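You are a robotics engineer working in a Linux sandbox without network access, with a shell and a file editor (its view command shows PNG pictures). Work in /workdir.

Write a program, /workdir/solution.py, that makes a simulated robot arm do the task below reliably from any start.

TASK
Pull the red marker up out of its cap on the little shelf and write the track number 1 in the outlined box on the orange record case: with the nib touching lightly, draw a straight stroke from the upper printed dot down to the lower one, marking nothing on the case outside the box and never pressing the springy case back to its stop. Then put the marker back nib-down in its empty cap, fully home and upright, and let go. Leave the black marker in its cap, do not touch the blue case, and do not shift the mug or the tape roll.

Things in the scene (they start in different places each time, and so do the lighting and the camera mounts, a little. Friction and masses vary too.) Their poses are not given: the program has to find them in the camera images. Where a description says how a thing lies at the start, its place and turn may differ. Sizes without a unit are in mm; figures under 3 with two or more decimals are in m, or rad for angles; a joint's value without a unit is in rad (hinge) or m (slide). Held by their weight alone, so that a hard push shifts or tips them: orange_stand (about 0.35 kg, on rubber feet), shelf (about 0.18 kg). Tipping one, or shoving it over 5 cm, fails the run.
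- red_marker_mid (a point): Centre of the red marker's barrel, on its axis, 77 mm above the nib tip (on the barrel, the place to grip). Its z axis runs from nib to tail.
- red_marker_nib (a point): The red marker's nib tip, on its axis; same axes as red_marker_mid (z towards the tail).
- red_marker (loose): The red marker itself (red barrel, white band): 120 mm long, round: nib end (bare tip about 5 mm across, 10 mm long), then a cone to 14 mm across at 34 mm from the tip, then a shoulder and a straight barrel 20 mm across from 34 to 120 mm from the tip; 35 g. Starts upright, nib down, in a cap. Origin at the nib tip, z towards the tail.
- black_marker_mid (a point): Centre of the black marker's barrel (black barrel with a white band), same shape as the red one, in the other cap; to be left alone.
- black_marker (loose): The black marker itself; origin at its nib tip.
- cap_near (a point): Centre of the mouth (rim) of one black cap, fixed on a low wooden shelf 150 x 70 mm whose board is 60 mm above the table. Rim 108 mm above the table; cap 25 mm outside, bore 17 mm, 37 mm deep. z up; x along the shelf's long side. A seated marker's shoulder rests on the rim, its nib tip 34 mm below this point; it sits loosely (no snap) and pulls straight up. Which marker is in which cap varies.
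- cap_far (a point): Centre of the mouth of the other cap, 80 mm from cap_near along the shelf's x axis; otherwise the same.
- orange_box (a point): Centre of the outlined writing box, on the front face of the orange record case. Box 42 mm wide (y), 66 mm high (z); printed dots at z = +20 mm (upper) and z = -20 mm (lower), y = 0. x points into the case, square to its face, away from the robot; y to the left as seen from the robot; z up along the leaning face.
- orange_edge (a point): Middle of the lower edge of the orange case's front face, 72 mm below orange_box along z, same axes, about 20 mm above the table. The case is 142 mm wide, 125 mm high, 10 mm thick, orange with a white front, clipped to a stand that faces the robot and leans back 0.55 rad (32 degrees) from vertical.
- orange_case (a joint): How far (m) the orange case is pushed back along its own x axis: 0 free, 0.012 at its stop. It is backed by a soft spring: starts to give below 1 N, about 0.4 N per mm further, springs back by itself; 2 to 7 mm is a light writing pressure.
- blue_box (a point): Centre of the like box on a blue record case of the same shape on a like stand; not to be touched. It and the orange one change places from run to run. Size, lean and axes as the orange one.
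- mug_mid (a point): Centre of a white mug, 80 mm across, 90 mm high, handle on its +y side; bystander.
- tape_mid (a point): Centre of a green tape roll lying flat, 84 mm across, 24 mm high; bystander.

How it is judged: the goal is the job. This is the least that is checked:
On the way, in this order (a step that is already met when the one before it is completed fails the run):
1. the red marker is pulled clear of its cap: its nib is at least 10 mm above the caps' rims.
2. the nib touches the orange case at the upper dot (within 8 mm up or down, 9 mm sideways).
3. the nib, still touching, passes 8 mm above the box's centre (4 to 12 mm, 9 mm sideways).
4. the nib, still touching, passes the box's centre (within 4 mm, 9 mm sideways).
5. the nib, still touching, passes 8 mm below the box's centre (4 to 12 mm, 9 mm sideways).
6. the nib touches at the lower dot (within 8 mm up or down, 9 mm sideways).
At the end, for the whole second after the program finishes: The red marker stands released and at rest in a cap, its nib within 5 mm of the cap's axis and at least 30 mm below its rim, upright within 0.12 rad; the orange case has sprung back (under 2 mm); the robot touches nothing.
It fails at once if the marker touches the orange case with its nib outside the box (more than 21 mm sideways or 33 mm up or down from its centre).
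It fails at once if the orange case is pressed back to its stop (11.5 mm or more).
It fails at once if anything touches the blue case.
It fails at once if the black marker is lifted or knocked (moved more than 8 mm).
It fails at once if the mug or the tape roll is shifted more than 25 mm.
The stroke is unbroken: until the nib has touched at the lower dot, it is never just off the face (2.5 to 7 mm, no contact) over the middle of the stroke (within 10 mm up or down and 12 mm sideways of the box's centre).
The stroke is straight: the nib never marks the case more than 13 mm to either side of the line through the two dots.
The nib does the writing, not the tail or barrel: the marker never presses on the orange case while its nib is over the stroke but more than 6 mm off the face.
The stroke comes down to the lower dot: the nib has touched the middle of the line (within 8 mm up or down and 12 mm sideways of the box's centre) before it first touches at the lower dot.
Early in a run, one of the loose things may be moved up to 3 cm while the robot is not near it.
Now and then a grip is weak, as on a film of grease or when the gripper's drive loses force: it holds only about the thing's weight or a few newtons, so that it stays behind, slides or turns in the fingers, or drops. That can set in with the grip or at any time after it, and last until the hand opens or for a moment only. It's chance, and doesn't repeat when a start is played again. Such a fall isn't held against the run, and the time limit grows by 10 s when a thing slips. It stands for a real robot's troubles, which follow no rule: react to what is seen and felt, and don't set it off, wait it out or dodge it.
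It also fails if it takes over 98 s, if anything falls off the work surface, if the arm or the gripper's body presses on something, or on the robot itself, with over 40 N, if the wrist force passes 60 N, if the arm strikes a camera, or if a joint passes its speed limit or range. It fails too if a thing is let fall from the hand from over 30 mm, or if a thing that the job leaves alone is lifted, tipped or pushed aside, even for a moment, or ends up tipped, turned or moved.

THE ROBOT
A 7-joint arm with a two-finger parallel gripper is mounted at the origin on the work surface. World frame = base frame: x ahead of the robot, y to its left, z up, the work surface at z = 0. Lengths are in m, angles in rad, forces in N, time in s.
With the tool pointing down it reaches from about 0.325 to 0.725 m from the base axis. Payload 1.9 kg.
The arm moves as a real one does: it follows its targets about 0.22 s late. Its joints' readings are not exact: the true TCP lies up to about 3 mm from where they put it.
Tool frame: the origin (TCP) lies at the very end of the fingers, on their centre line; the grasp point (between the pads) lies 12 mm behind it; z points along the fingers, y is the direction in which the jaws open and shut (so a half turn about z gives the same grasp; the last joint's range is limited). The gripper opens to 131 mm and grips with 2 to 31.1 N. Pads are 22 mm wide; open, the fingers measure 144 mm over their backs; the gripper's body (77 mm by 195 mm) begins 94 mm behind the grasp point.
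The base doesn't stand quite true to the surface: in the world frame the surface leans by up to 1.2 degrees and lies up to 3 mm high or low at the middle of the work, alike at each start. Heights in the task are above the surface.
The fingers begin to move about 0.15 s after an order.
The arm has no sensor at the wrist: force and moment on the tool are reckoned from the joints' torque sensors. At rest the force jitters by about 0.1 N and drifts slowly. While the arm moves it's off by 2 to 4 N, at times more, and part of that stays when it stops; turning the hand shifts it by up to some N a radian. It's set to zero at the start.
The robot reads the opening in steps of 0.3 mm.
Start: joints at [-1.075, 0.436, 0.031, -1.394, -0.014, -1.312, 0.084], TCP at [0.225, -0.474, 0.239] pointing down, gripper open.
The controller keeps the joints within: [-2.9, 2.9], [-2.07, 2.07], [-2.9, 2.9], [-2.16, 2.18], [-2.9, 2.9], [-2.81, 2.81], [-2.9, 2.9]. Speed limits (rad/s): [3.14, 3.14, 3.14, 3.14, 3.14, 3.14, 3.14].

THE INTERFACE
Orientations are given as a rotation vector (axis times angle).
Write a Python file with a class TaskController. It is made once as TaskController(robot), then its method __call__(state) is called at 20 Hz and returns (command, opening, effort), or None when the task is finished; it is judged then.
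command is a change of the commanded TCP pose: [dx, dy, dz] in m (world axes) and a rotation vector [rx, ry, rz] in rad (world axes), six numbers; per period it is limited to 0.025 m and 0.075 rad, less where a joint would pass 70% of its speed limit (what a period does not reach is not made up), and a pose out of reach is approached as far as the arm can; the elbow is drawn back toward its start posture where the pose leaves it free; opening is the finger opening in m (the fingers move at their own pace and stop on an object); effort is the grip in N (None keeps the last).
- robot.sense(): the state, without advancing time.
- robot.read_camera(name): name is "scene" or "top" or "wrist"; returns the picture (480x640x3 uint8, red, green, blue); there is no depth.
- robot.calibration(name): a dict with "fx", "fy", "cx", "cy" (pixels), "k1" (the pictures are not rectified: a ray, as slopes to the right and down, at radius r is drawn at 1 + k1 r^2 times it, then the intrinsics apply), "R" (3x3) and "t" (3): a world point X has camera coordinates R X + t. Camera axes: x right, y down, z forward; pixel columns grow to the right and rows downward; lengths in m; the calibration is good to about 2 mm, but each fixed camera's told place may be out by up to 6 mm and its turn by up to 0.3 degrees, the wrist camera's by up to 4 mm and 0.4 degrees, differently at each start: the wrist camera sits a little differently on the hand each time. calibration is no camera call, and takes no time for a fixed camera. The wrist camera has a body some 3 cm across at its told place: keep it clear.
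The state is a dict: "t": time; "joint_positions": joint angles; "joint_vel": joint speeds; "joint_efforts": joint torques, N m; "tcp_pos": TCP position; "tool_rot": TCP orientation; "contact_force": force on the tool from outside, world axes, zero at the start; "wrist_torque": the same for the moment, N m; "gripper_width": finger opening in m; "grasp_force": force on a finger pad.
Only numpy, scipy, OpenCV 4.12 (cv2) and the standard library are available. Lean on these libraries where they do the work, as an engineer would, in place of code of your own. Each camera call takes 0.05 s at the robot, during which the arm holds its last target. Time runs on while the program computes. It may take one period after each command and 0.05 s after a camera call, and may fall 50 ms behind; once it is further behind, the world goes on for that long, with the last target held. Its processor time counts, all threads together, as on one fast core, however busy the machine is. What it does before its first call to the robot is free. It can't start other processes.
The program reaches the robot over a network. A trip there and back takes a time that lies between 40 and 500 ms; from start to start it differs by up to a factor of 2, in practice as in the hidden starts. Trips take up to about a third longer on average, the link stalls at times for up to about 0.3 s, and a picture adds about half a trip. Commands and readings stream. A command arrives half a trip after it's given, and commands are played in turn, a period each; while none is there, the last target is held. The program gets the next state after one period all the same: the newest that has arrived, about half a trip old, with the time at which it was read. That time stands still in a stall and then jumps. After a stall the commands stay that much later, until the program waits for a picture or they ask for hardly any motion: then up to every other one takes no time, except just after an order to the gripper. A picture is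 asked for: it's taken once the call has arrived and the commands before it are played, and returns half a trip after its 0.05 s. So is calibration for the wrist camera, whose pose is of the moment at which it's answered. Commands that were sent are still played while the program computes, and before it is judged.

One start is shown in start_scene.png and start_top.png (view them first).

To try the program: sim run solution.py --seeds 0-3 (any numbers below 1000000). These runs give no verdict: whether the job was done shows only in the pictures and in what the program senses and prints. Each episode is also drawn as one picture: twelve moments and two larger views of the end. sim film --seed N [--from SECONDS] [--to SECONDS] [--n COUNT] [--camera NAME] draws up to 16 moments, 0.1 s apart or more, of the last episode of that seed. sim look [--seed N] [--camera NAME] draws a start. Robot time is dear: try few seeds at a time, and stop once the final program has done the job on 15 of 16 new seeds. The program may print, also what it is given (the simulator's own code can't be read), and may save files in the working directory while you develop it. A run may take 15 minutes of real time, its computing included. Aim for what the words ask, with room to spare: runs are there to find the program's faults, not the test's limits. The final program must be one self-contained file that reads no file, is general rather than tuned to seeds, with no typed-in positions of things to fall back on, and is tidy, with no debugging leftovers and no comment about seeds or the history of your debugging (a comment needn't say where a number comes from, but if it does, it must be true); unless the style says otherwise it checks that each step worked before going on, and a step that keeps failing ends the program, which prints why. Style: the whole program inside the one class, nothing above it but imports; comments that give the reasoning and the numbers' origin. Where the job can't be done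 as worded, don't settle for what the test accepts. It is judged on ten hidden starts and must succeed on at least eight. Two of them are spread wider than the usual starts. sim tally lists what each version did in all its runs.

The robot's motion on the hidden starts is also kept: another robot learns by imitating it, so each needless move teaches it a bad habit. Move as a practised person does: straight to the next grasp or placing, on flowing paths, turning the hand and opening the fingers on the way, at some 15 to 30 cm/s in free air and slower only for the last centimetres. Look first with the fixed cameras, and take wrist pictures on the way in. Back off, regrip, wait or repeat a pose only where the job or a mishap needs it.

View /workdir/start_scene.png

View /workdir/start_top.png

```bash
cd /workdir; ls -la; sim --help; sim run --help; sim look --help; sim film --help; nproc; python3 -V
```

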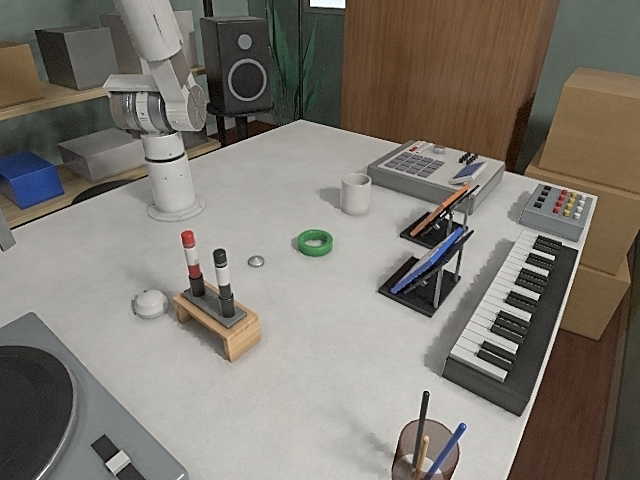

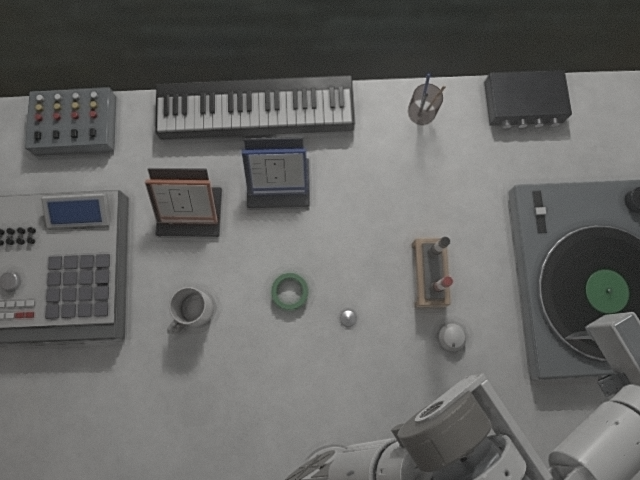

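```text
total 852
drwxr-xr-x  3 agent agent   4096 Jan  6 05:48 .
drwxr-xr-x 23 root  root    4096 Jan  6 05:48 ..
drwxr-xr-x  2 agent agent   4096 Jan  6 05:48 pics
-rw-r--r--  1 agent agent 464058 Jan  1  1970 start_scene.png
-rw-r--r--  1 agent agent 391645 Jan  1  1970 start_top.png
usage: sim [-h] {run,look,film,tally} ...

positional arguments:
  {run,look,film,tally}

options:
  -h, --help            show this help message and exit
usage: sim run [-h] [--seeds SEEDS] [--film] program

positional arguments:
  program

options:
  -h, --help     show this help message and exit
  --seeds SEEDS
  --film
usage: sim look [-h] [--seed SEED] [--camera CAMERA]

options:
  -h, --help       show this help message and exit
  --seed SEED
  --camera CAMERA
usage: sim film [-h] [--seed SEED] [--from START] [--to STOP] [--n N]
                [--camera CAMERA]

options:
  -h, --help       show this help message and exit
  --seed SEED
  --from START
  --to STOP
  --n N
  --camera CAMERA
4
Python 3.13.15
```

```bash
cd /workdir; mkdir -p d; cat > probe.py <<'E'
import numpy as np, cv2, pickle, time, os
class TaskController:
    def __init__(s, robot): s.r=robot
    def __call__(s, st):
        np.set_printoptions(precision=4,suppress=True)
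        d={'st':st}
        for n in ('scene','top','wrist'):
            d[n]=(s.r.read_camera(n),s.r.calibration(n)); 
            c=d[n][1]; print(n,s.r.sense()['t'],-np.array(c['R']).T@c['t'])
        k=len([f for f in os.listdir('/workdir/d') if f.startswith('p')])
        if k==0: print(st,[d[n][1] for n in ('scene','top','wrist')])
        f='/workdir/d/p%d_%d.pkl'%(k,np.random.default_rng().integers(1e4)); print(f)
        pickle.dump(d,open(f,'wb'))
        return None
E
time sim run probe.py --seeds 0-7; ls d pics; sim look --seed 8 --camera top; sim tally
```

```text
seed 0: ran (3.43 s)
  peaks (forces smoothed over 0.04 s; joint_speed as a share of its limit): {'wrist_N': 0.02, 'joint_speed': 0.0}
  printed:
    scene 0.3917 [ 0.9063 -0.5323  0.5536]
    top 0.9833 [0.2915 0.0047 1.2367]
    wrist 1.9417 [ 0.2525 -0.5459  0.4136]
    /workdir/d/p3_5594.pkl
seed 1: ran (3.07 s)
  peaks (forces smoothed over 0.04 s; joint_speed as a share of its limit): {'wrist_N': 0.02, 'joint_speed': 0.0}
  printed:
    scene 0.3333 [ 0.9084 -0.5539  0.5153]
    top 0.7417 [0.2743 0.0154 1.258 ]
    wrist 1.6333 [ 0.2525 -0.5459  0.4136]
    /workdir/d/p2_3747.pkl
seed 2: ran (2.84 s)
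  peaks (forces smoothed over 0.04 s; joint_speed as a share of its limit): {'wrist_N': 0.02, 'joint_speed': 0.0}
  printed:
    scene 0.3167 [ 0.9254 -0.5262  0.539 ]
    top 0.725 [0.2859 0.0323 1.263 ]
    wrist 1.4167 [ 0.2525 -0.5459  0.4136]
    /workdir/d/p1_5449.pkl
seed 3: ran (2.93 s)
  peaks (forces smoothed over 0.04 s; joint_speed as a share of its limit): {'wrist_N': 0.02, 'joint_speed': 0.0}
  printed:
    scene 0.3167 [ 0.9246 -0.5416  0.5403]
    top 0.725 [0.2989 0.0156 1.2638]
    wrist 1.5083 [ 0.2525 -0.5459  0.4136]
    {'t': 0.0, 'joint_positions': array([-1.0755,  0.4357,  0.0325, -1.3999, -0.0119, -1.3125,  0.0837]), 'joint_vel': array([-0.0003,  0.0005, -0.0003, -0.0001, -0.0002, -0.0014, -0.0001]), 'joint_efforts': array([  0.4018, -25.8712,  -1.3727,   8.709 ,  -0.6308,   0.0243,
             0.0193]), 'tcp_pos': array([ 0.225 , -0.4714,  0.2363]), 'tool_rot': array([-2.6521,  1.6749,  0.0071]), 'contact_force': array([0., 0., 0.]), 'wrist_torque': array([-0.0014, -0.002 , -0.003 ]), 'grasp_force': 0.0, 'gripper_width': 0.1311} [{'fx': 399.3038406253911, 'fy': 399.3038406253911, 'cx': 319.3170725011222, 'cy': 237.88330848080926, 'k1': -0.06940874579904212, 'R': array([[ 0.8027,  0.596 , -0.0219],
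           [ 0.3092, -0.4472, -0.8393],
           [-0.51  ,  0.6669, -0.5432]]), 't': array([-0.4075, -0.0746,  1.1263])}, {'fx': 538.6630759288331, 'fy': 538.6630759288331, 'cx': 321.13103203375226, 'cy': 236.57245677807802, 'k1': -0.038446741423108374, 'R': array([[ 0.023 , -0.9997, -0.0017],
           [-0.9855, -0.0224, -0.1682],
           [ 0.1681,  0.0055, -0.9857]]), 't': array([0.0108, 0.5075, 1.1954])}, {'fx': 334.87821205846814, 'fy': 334.87821205846814, 'cx': 315.39362481497886, 'cy': 241.10721533488348, 'k1': -0.020072638616035185, 'R': array([[-0.9031, -0.4295, -0.0013],
           [-0.4147,  0.871 ,  0.2635],
           [-0.112 ,  0.2385, -0.9647]]), 't': array([-0.0058,  0.4712,  0.5574])}]
    /workdir/d/p0_6738.pkl
seed 4: ran (2.8 s)
  peaks (forces smoothed over 0.04 s; joint_speed as a share of its limit): {'wrist_N': 0.02, 'joint_speed': 0.0}
  printed:
    scene 0.3083 [ 0.9222 -0.5166  0.5399]
    top 0.725 [0.2755 0.0023 1.2614]
    wrist 1.3917 [ 0.2525 -0.5459  0.4136]
    /workdir/d/p4_3834.pkl
seed 5: ran (2.99 s)
  peaks (forces smoothed over 0.04 s; joint_speed as a share of its limit): {'wrist_N': 0.02, 'joint_speed': 0.0}
  printed:
    scene 0.4333 [ 0.9124 -0.5446  0.5394]
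    top 0.8833 [0.2841 0.0272 1.2488]
    wrist 1.5583 [ 0.2525 -0.5459  0.4136]
    /workdir/d/p5_3809.pkl
seed 6: ran (3.69 s)
  peaks (forces smoothed over 0.04 s; joint_speed as a share of its limit): {'wrist_N': 0.02, 'joint_speed': 0.0}
  printed:
    scene 0.4083 [ 0.9078 -0.5381  0.5461]
    top 0.95 [0.3113 0.0012 1.2509]
    wrist 2.2 [ 0.2525 -0.5459  0.4136]
    /workdir/d/p7_5535.pkl
seed 7: ran (3.28 s)
  peaks (forces smoothed over 0.04 s; joint_speed as a share of its limit): {'wrist_N': 0.02, 'joint_speed': 0.0}
  printed:
    scene 0.3833 [ 0.8999 -0.5497  0.5147]
    top 0.9333 [0.2709 0.0059 1.2421]
    wrist 1.8417 [ 0.2525 -0.5459  0.4136]
    /workdir/d/p6_7372.pkl
8 run
d:
p0_6738.pkl
p1_5449.pkl
p2_3747.pkl
p3_5594.pkl
p4_3834.pkl
p5_3809.pkl
p6_7372.pkl
p7_5535.pkl

pics:
picture: /workdir/pics/look_1.png
version 1, probe.py: 8 runs, on seeds 0-7; peak wrist force 0 N, highest fall 0 mm, largest shift of a thing to be left alone 0 mm
The program as it stands hasn't run.

real	0m18.298s
user	0m0.020s
sys	0m0.020s
```

```bash
cd /workdir/d; mv p3_* s0.pkl; mv p2_* s1.pkl; mv p1_* s2.pkl; mv p0_* s3.pkl; mv p4_* s4.pkl; mv p5_* s5.pkl; mv p7_* s6.pkl; mv p6_* s7.pkl; cd ..; cat > v.py <<'E'
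import pickle,cv2,numpy as np
from scipy.spatial.transform import Rotation as Ro
np.set_printoptions(precision=4,suppress=True)
D=[pickle.load(open(f'd/s{i}.pkl','rb')) for i in range(8)]
for n in('top','scene'):
    im=[d[n][0][...,::-1] for d in D]+[D[0]['wrist'][0][...,::-1]]
    cv2.imwrite(f'd/{n}.png',np.vstack([np.hstack(im[i:i+3]) for i in(0,3,6)]))
for d in D[:3]:
    st=d['st'];c=d['wrist'][1];R=Ro.from_rotvec(st['tool_rot']).as_matrix()
    print(R,R.T@(-c['R'].T@c['t']-st['tcp_pos']),R.T@c['R'].T,c['fx'],c['cx'],c['k1'])
E
python3 v.py
```

View /workdir/d/top.png

View /workdir/d/scene.png

```text
[[ 0.4297 -0.903  -0.0012]
 [-0.9029 -0.4297  0.0066]
 [-0.0064 -0.0017 -1.    ]] [ 0.0779  0.0069 -0.1778] [[-0.0002 -0.9663 -0.2573]
 [ 1.     -0.0003  0.0003]
 [-0.0004 -0.2573  0.9663]] 334.87821205846814 315.39362481497886 -0.020072638616035185
[[ 0.4297 -0.903  -0.0012]
 [-0.9029 -0.4297  0.0066]
 [-0.0064 -0.0017 -1.    ]] [ 0.0779  0.0069 -0.1778] [[-0.0002 -0.9663 -0.2573]
 [ 1.     -0.0003  0.0003]
 [-0.0004 -0.2573  0.9663]] 334.87821205846814 315.39362481497886 -0.020072638616035185
[[ 0.4297 -0.903  -0.0012]
 [-0.9029 -0.4297  0.0065]
 [-0.0064 -0.0017 -1.    ]] [ 0.0779  0.0069 -0.1778] [[-0.0003 -0.9663 -0.2573]
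 [ 1.     -0.0003  0.0003]
 [-0.0004 -0.2573  0.9663]] 334.87821205846814 315.39362481497886 -0.020072638616035185
```

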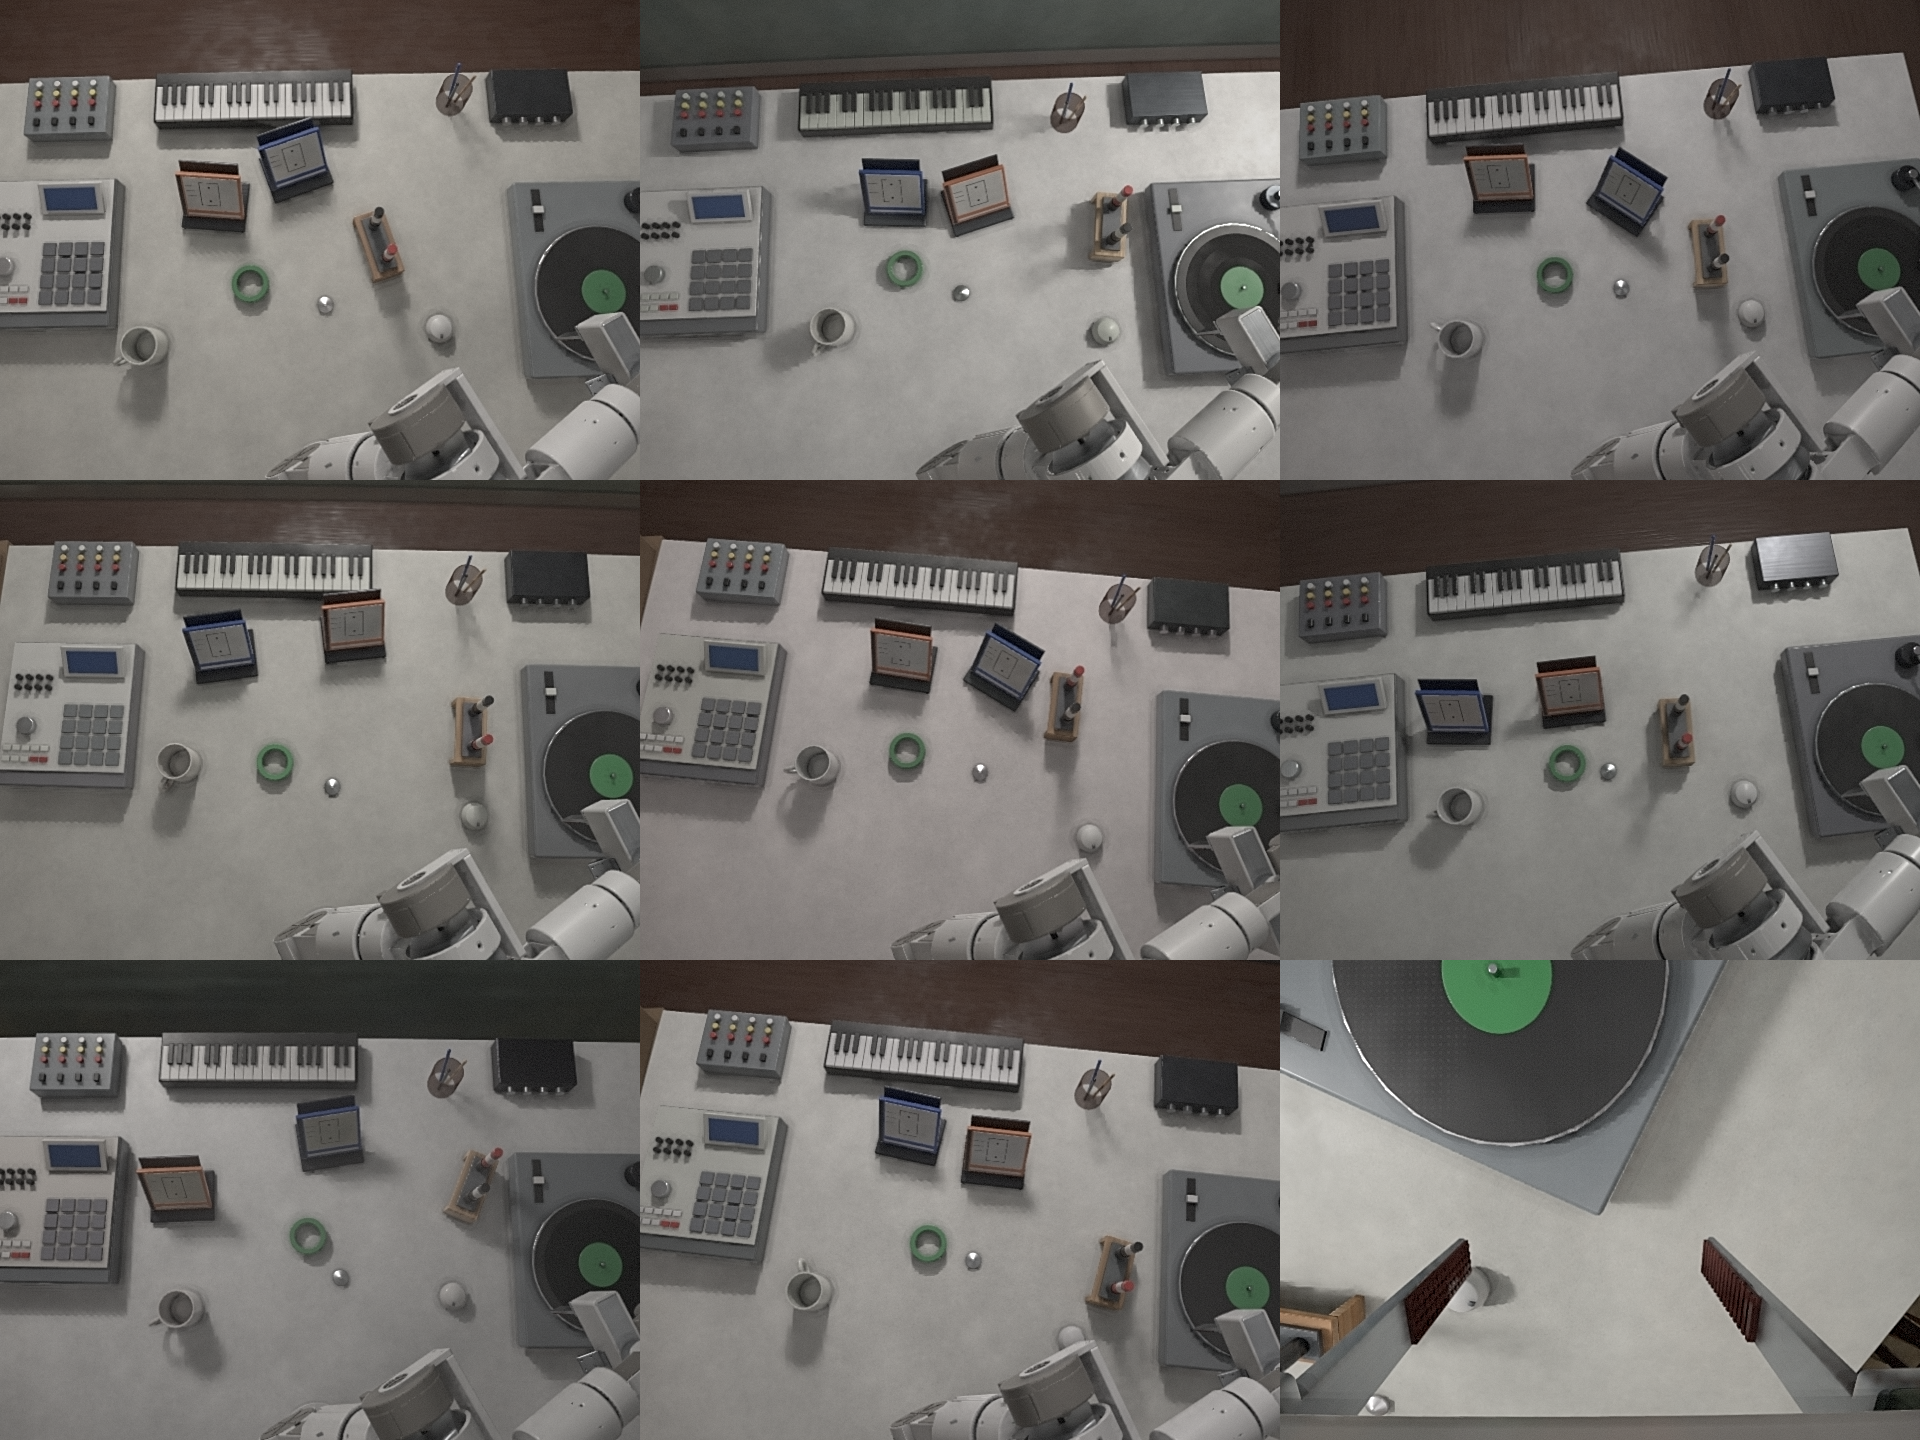

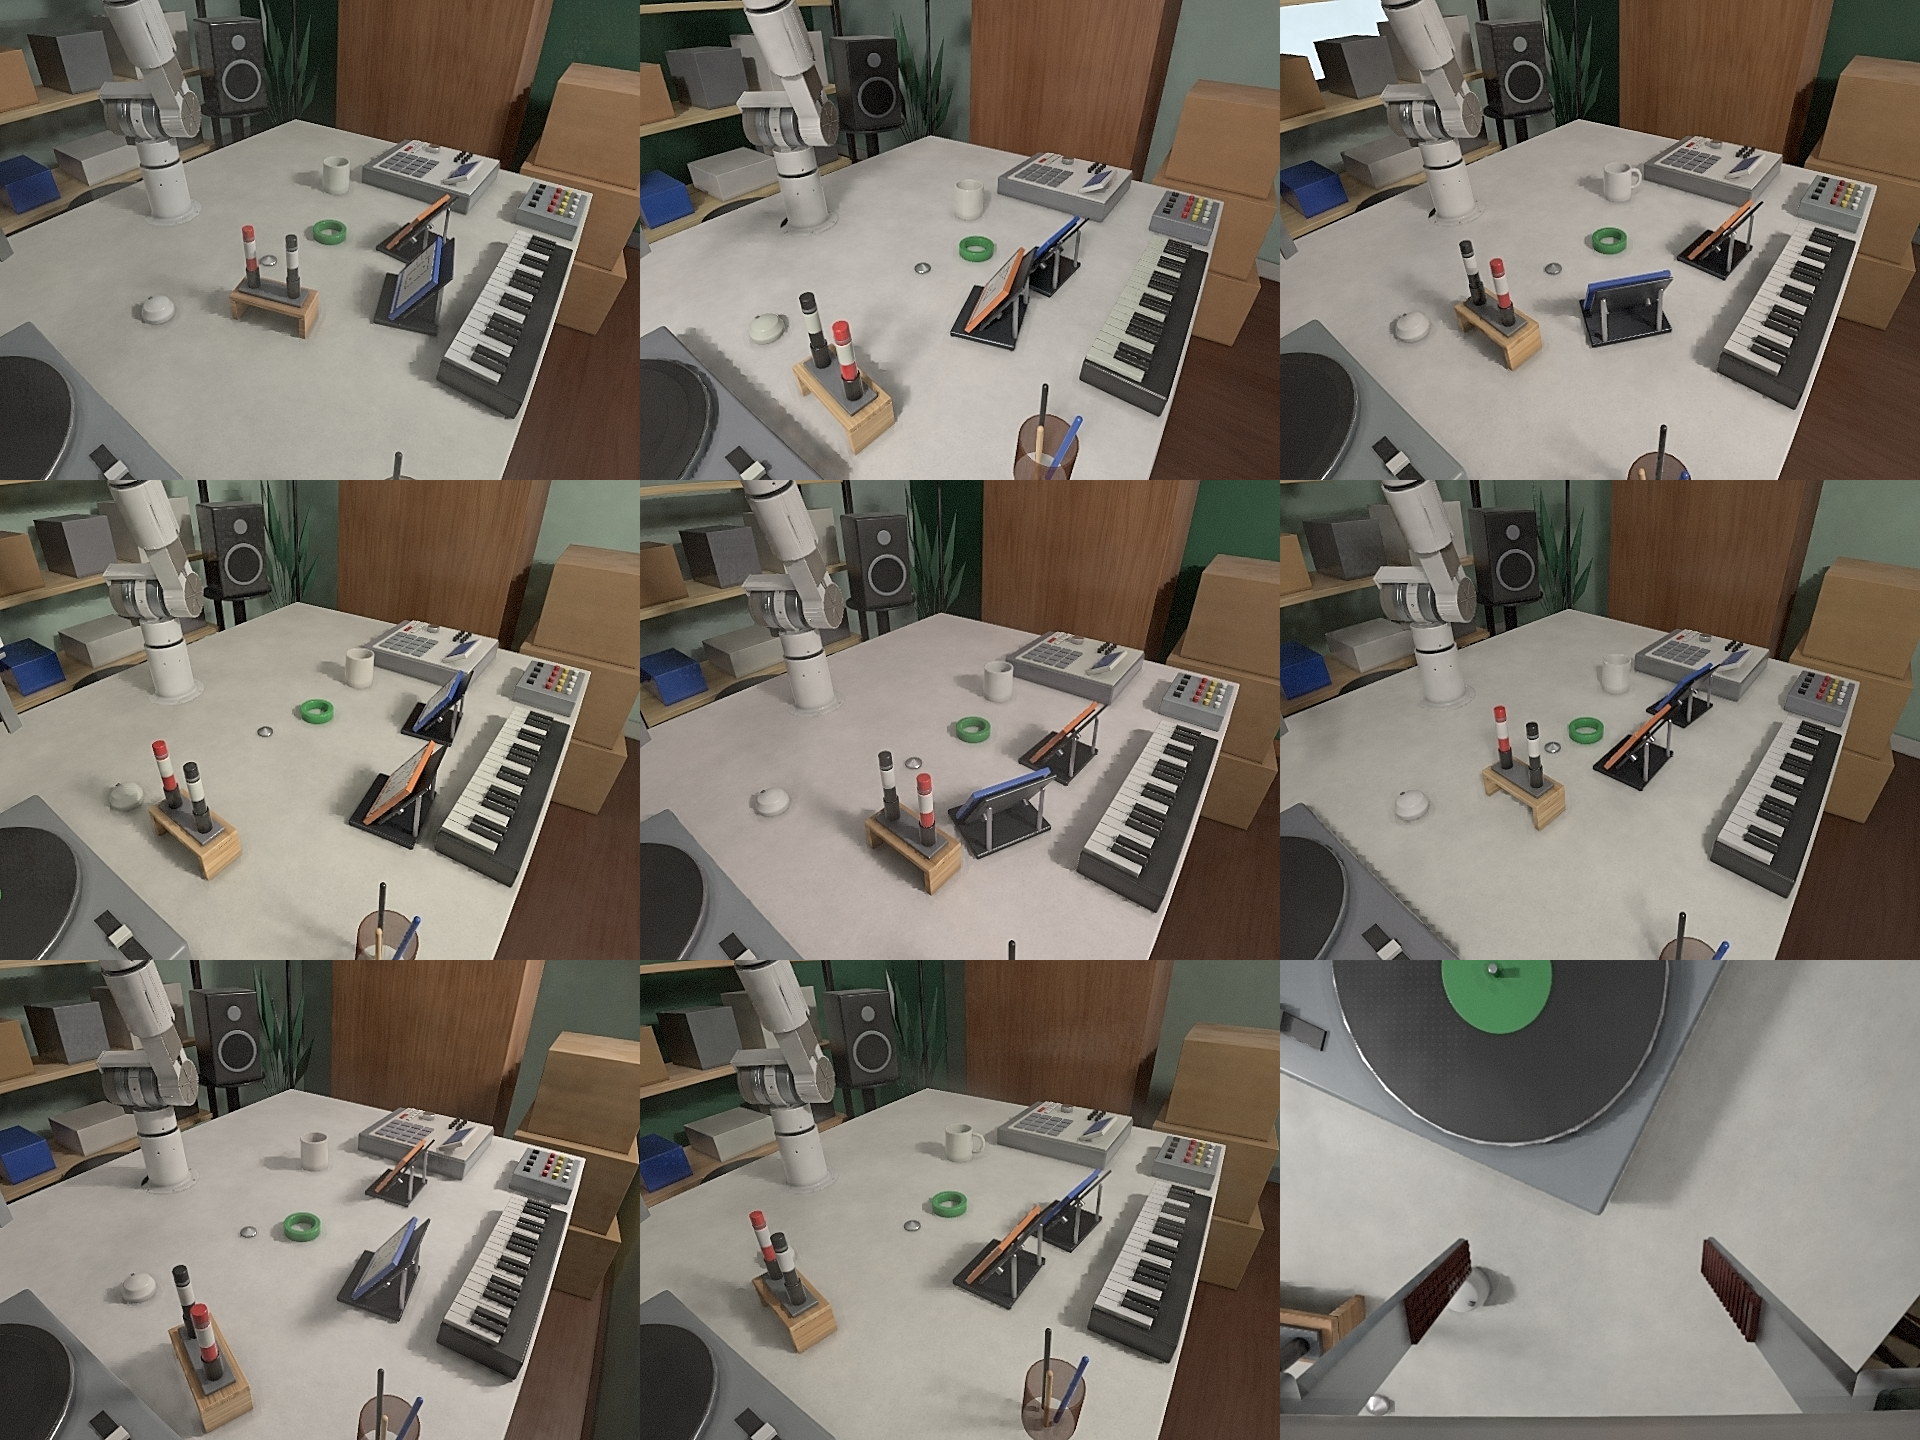

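```bash
cd /workdir; cat > v.py <<'E'
import pickle,cv2,numpy as np
D=[pickle.load(open(f'd/s{i}.pkl','rb')) for i in range(8)]
def c(i,n,x,y,h=60):
    return cv2.resize(D[i][n][0][y-h:y+h,x-h:x+h,::-1],(480,480),interpolation=cv2.INTER_NEAREST)
cv2.imwrite('d/z.png',np.vstack([np.hstack([c(0,'top',212,195),c(6,'top',178,228),c(0,'top',380,245)]),np.hstack([c(1,'scene',200,360,80),c(0,'wrist',160,330),c(6,'wrist',450,330)])]))
for i,n,x,y in[(0,'top',393,248),(6,'top',497,192),(0,'top',210,175),(6,'top',175,208),(1,'top',335,173),(0,'top',362,232),(1,'scene',201,330),(0,'wrist',160,330)]:
    p=D[i][n][0][y:y+1,x:x+1];print(i,n,p,cv2.cvtColor(p,cv2.COLOR_RGB2HSV))
E
python3 v.py
```

View /workdir/d/z.png

```text
0 top [[[137  69  67]]] [[[  1 130 137]]]
6 top [[[107  62  60]]] [[[  1 112 107]]]
0 top [[[185 145 127]]] [[[  9  80 185]]]
6 top [[[139 109  96]]] [[[  9  79 139]]]
1 top [[[130  95  80]]] [[[  9  98 130]]]
0 top [[[136 117 102]]] [[[ 13  64 136]]]
1 scene [[[215  93  89]]] [[[  1 149 215]]]
0 wrist [[[54 33 29]]] [[[  5 118  54]]]
```

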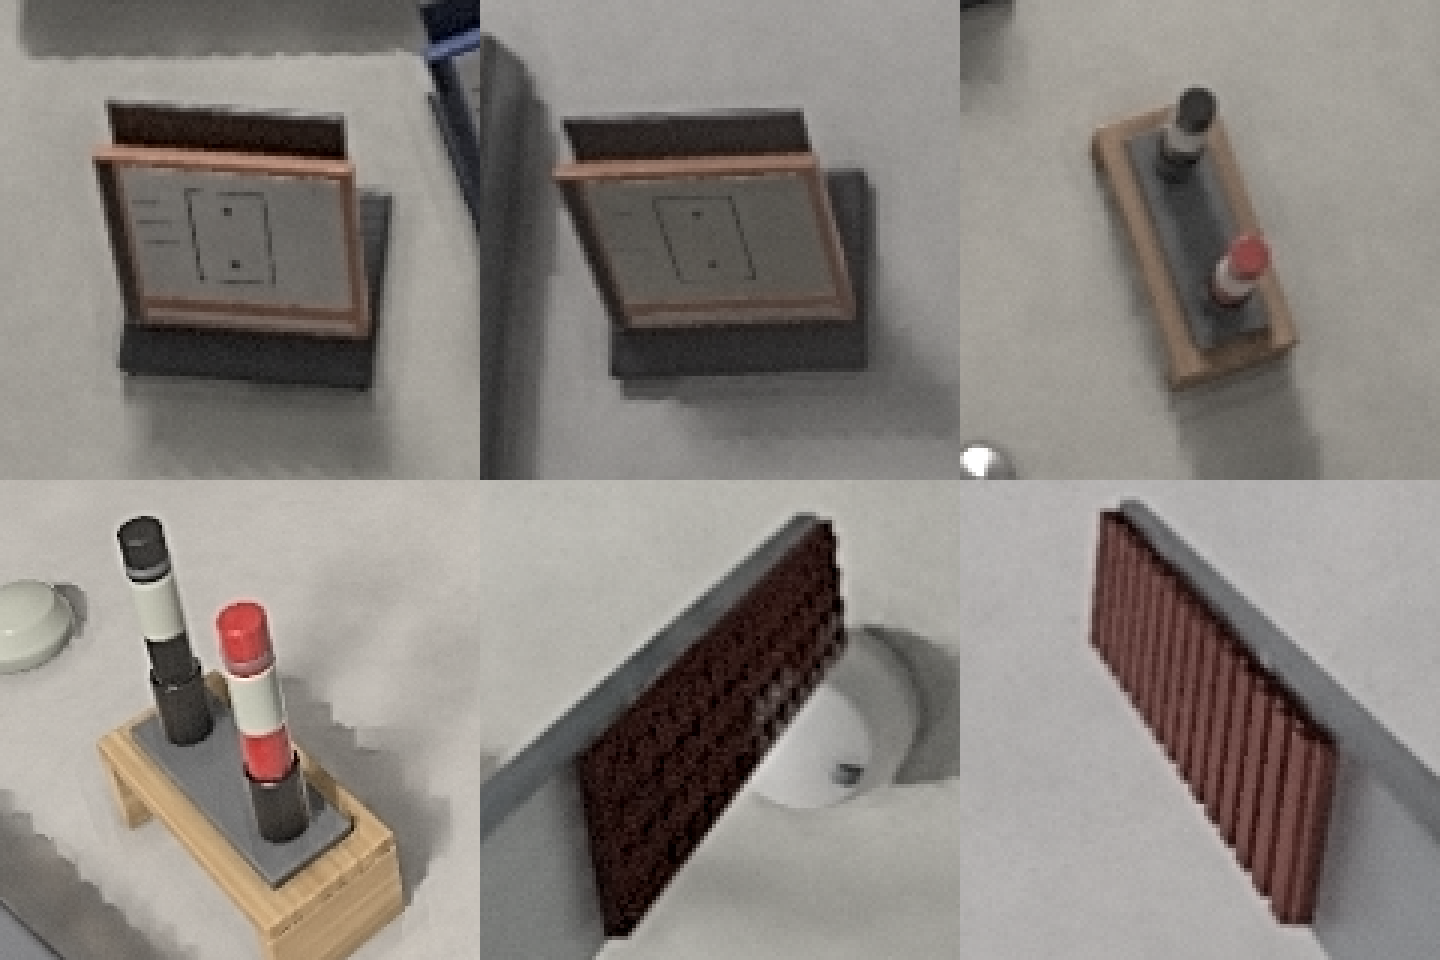

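```bash
cd /workdir; cat > base.py <<'E'
import cv2
import numpy as np
from scipy.ndimage import map_coordinates
from scipy.optimize import least_squares
from scipy.spatial.transform import Rotation, Slerp
class B:
    LEAN=.55
    @staticmethod
    def project(cam,X):
        p=np.asarray(X)@cam['R'].T+cam['t']; s=p[...,:2]/p[...,2:]
        s=s*(1+cam['k1']*(s*s).sum(-1,keepdims=True))
        return s*[cam['fx'],cam['fy']]+[cam['cx'],cam['cy']]
    @staticmethod
    def ray(cam,px):
        d=(np.asarray(px,float)-[cam['cx'],cam['cy']])/[cam['fx'],cam['fy']]; s=d
        for _ in range(6): s=d/(1+cam['k1']*(s*s).sum(-1,keepdims=True))
        v=np.concatenate([s,np.ones_like(s[...,:1])],-1)@cam['R']
        return -cam['R'].T@cam['t'],v/np.linalg.norm(v,axis=-1,keepdims=True)
    def at_height(s,cam,px,z):
        o,v=s.ray(cam,px); return o+v*(z-o[2])/v[...,2:]
    @staticmethod
    def sample(im,px): return map_coordinates(im,[px[...,1],px[...,0]],order=1,mode='nearest',output=np.float32)
    @staticmethod
    def masks(im):
        h,s,v=cv2.split(cv2.cvtColor(cv2.GaussianBlur(im,(3,3),0),cv2.COLOR_RGB2HSV))
        return ((h<=4)|(h>=172))&(s>75)&(v>50),(h>=5)&(h<=20)&(s>48)&(v>40)
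    def case_axes(s,yaw): return Rotation.from_euler('ZY',[yaw,s.LEAN]).as_matrix()
    def survey(s,top,ct,sc,cs):
        red,warm=s.masks(top); red2,_=s.masks(sc)
        n,_,st,ce=cv2.connectedComponentsWithStats(red.astype(np.uint8))
        dist=cv2.distanceTransform((~red2).astype(np.uint8),cv2.DIST_L2,3)
        out=[]
        for i in range(1,n):
            if st[i,4]<35: continue
            p=s.at_height(ct,ce[i],.19)
            out.append((float(s.sample(dist,s.project(cs,p[None]))[0]),-st[i,4],p))
        out.sort(key=lambda a:a[:2]); print(out)
        m=out[0][2]
        w=cv2.GaussianBlur(warm.astype(np.float32),(0,0),1.2)
        rim=np.array([(x+.04,y,0) for x in np.linspace(-.07,.07,15) for y in(-.029,.029)])
        A=np.radians(np.arange(0,360,2.))
        sc_=[s.sample(w,s.project(ct,Rotation.from_euler('z',a).apply(rim)+[m[0],m[1],.06])).mean() for a in A]
        a=A[np.argmax(sc_)]; print('shelf',np.degrees(a),max(sc_))
        n,_,st,ce=cv2.connectedComponentsWithStats(cv2.dilate(warm.astype(np.uint8),np.ones((3,3))))
        u=np.linspace(-1,1,9); sq=np.array([(0,a_,b) for a_ in u for b in u if max(abs(a_),abs(b))==1])
        ring=sq*[0,.068,.059]+[0,0,-.0095]; inner=sq*[0,.052,.038]+[0,0,-.005]
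        g=np.arange(-.03,.031,.004); grid=np.stack(np.meshgrid(g,g,[0]),-1).reshape(-1,1,3)
        best=[]
        for i in range(1,n):
            if not 150<st[i,4]<4000: continue
            c=s.at_height(ct,st[i,:2]+st[i,2:4]/2,.0814); b=[]
            for yaw in np.arange(-.9,.91,.06):
                R=s.case_axes(yaw)
                v=s.sample(w,s.project(ct,c+grid+ring@R.T)).mean(1)-s.sample(w,s.project(ct,c+grid+inner@R.T)).mean(1)
                b.append((v.max(),yaw,c+grid[v.argmax(),0]))
            best.append(max(b,key=lambda a:a[0]))
        best.sort(key=lambda a:-a[0]); print(best[:2])
        return m,a,best[0][2],best[0][1]
E
cat > v.py <<'E'
import pickle,time,numpy as np,base
np.set_printoptions(precision=3,suppress=True,legacy='1.25')
for i in range(8):
    d=pickle.load(open(f'd/s{i}.pkl','rb'));t=time.time(); base.B().survey(*d['top'],*d['scene']);print(i,time.time()-t)
E
python3 v.py
```

```text
[(0.0, -76, array([ 0.471, -0.142,  0.19 ])), (30.141252517700195, -78, array([0.387, 0.594, 0.19 ])), (44.86949157714844, -35, array([0.8  , 0.587, 0.19 ]))]
shelf 16.0 0.83953875
[(0.828344, -0.12000000000000077, array([0.627, 0.241, 0.081])), (0.2832353, 0.5999999999999986, array([ 0.524, -0.159,  0.081]))]
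0 0.21314597129821777
[(3.1652579307556152, -69, array([ 0.578, -0.335,  0.19 ])), (35.27781677246094, -74, array([0.375, 0.603, 0.19 ])), (42.45060348510742, -35, array([0.788, 0.481, 0.19 ])), (47.981475830078125, -35, array([0.788, 0.559, 0.19 ]))]
shelf 174.0 0.65694493
[(0.8390322, 0.2999999999999988, array([ 0.622, -0.03 ,  0.081])), (0.32368618, 0.5399999999999986, array([ 0.529, -0.352,  0.081]))]
1 0.17820358276367188
[(0.0, -61, array([ 0.513, -0.246,  0.19 ])), (32.79634094238281, -36, array([0.386, 0.589, 0.19 ])), (33.02164077758789, -35, array([0.387, 0.608, 0.19 ]))]
shelf 178.0 0.75930995
[(0.71891695, -0.06000000000000083, array([0.694, 0.218, 0.081])), (0.28010032, 0.6599999999999985, array([ 0.469, -0.266,  0.081]))]
2 0.23317980766296387
[(0.0, -77, array([ 0.444, -0.314,  0.19 ])), (176.5309600830078, -70, array([0.382, 0.591, 0.19 ]))]
shelf 356.0 0.80059946
[(0.7266151, 0.17999999999999894, array([ 0.722, -0.047,  0.081])), (0.3079306, 0.5399999999999986, array([ 0.479, -0.34 ,  0.081]))]
3 0.23944878578186035
[(0.0, -71, array([ 0.616, -0.221,  0.19 ])), (33.67899703979492, -76, array([0.379, 0.59 , 0.19 ]))]
shelf 178.0 0.86548054
[(0.72978026, -0.12000000000000077, array([0.661, 0.163, 0.081])), (0.26941526, 0.8399999999999984, array([ 0.576, -0.239,  0.081]))]
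4 0.14383649826049805
[(0.0, -72, array([ 0.429, -0.163,  0.19 ])), (38.98479461669922, -35, array([0.794, 0.472, 0.19 ])), (96.29668426513672, -70, array([0.382, 0.594, 0.19 ]))]
shelf 356.0 0.7953157
[(0.6738453, -8.881784197001252e-16, array([0.581, 0.061, 0.081])), (0.23937713, 0.6599999999999985, array([ 0.46 , -0.191,  0.081]))]
5 0.1377723217010498
[(0.0, -59, array([ 0.6  , -0.364,  0.19 ])), (33.55543518066406, -78, array([0.379, 0.589, 0.19 ]))]
shelf 160.0 0.5856082
[(0.67021954, -8.881784197001252e-16, array([0.546, 0.32 , 0.081])), (0.20946923, 0.8999999999999982, array([ 0.56 , -0.35 ,  0.081]))]
6 0.1921858787536621
[(0.0, -93, array([ 0.354, -0.322,  0.19 ])), (181.24009704589844, -83, array([0.376, 0.59 , 0.19 ]))]
shelf 348.0 0.79558194
[(0.6990131, -8.881784197001252e-16, array([ 0.638, -0.049,  0.081])), (0.33581936, 0.3599999999999989, array([ 0.381, -0.353,  0.081]))]
7 0.27857542037963867
```

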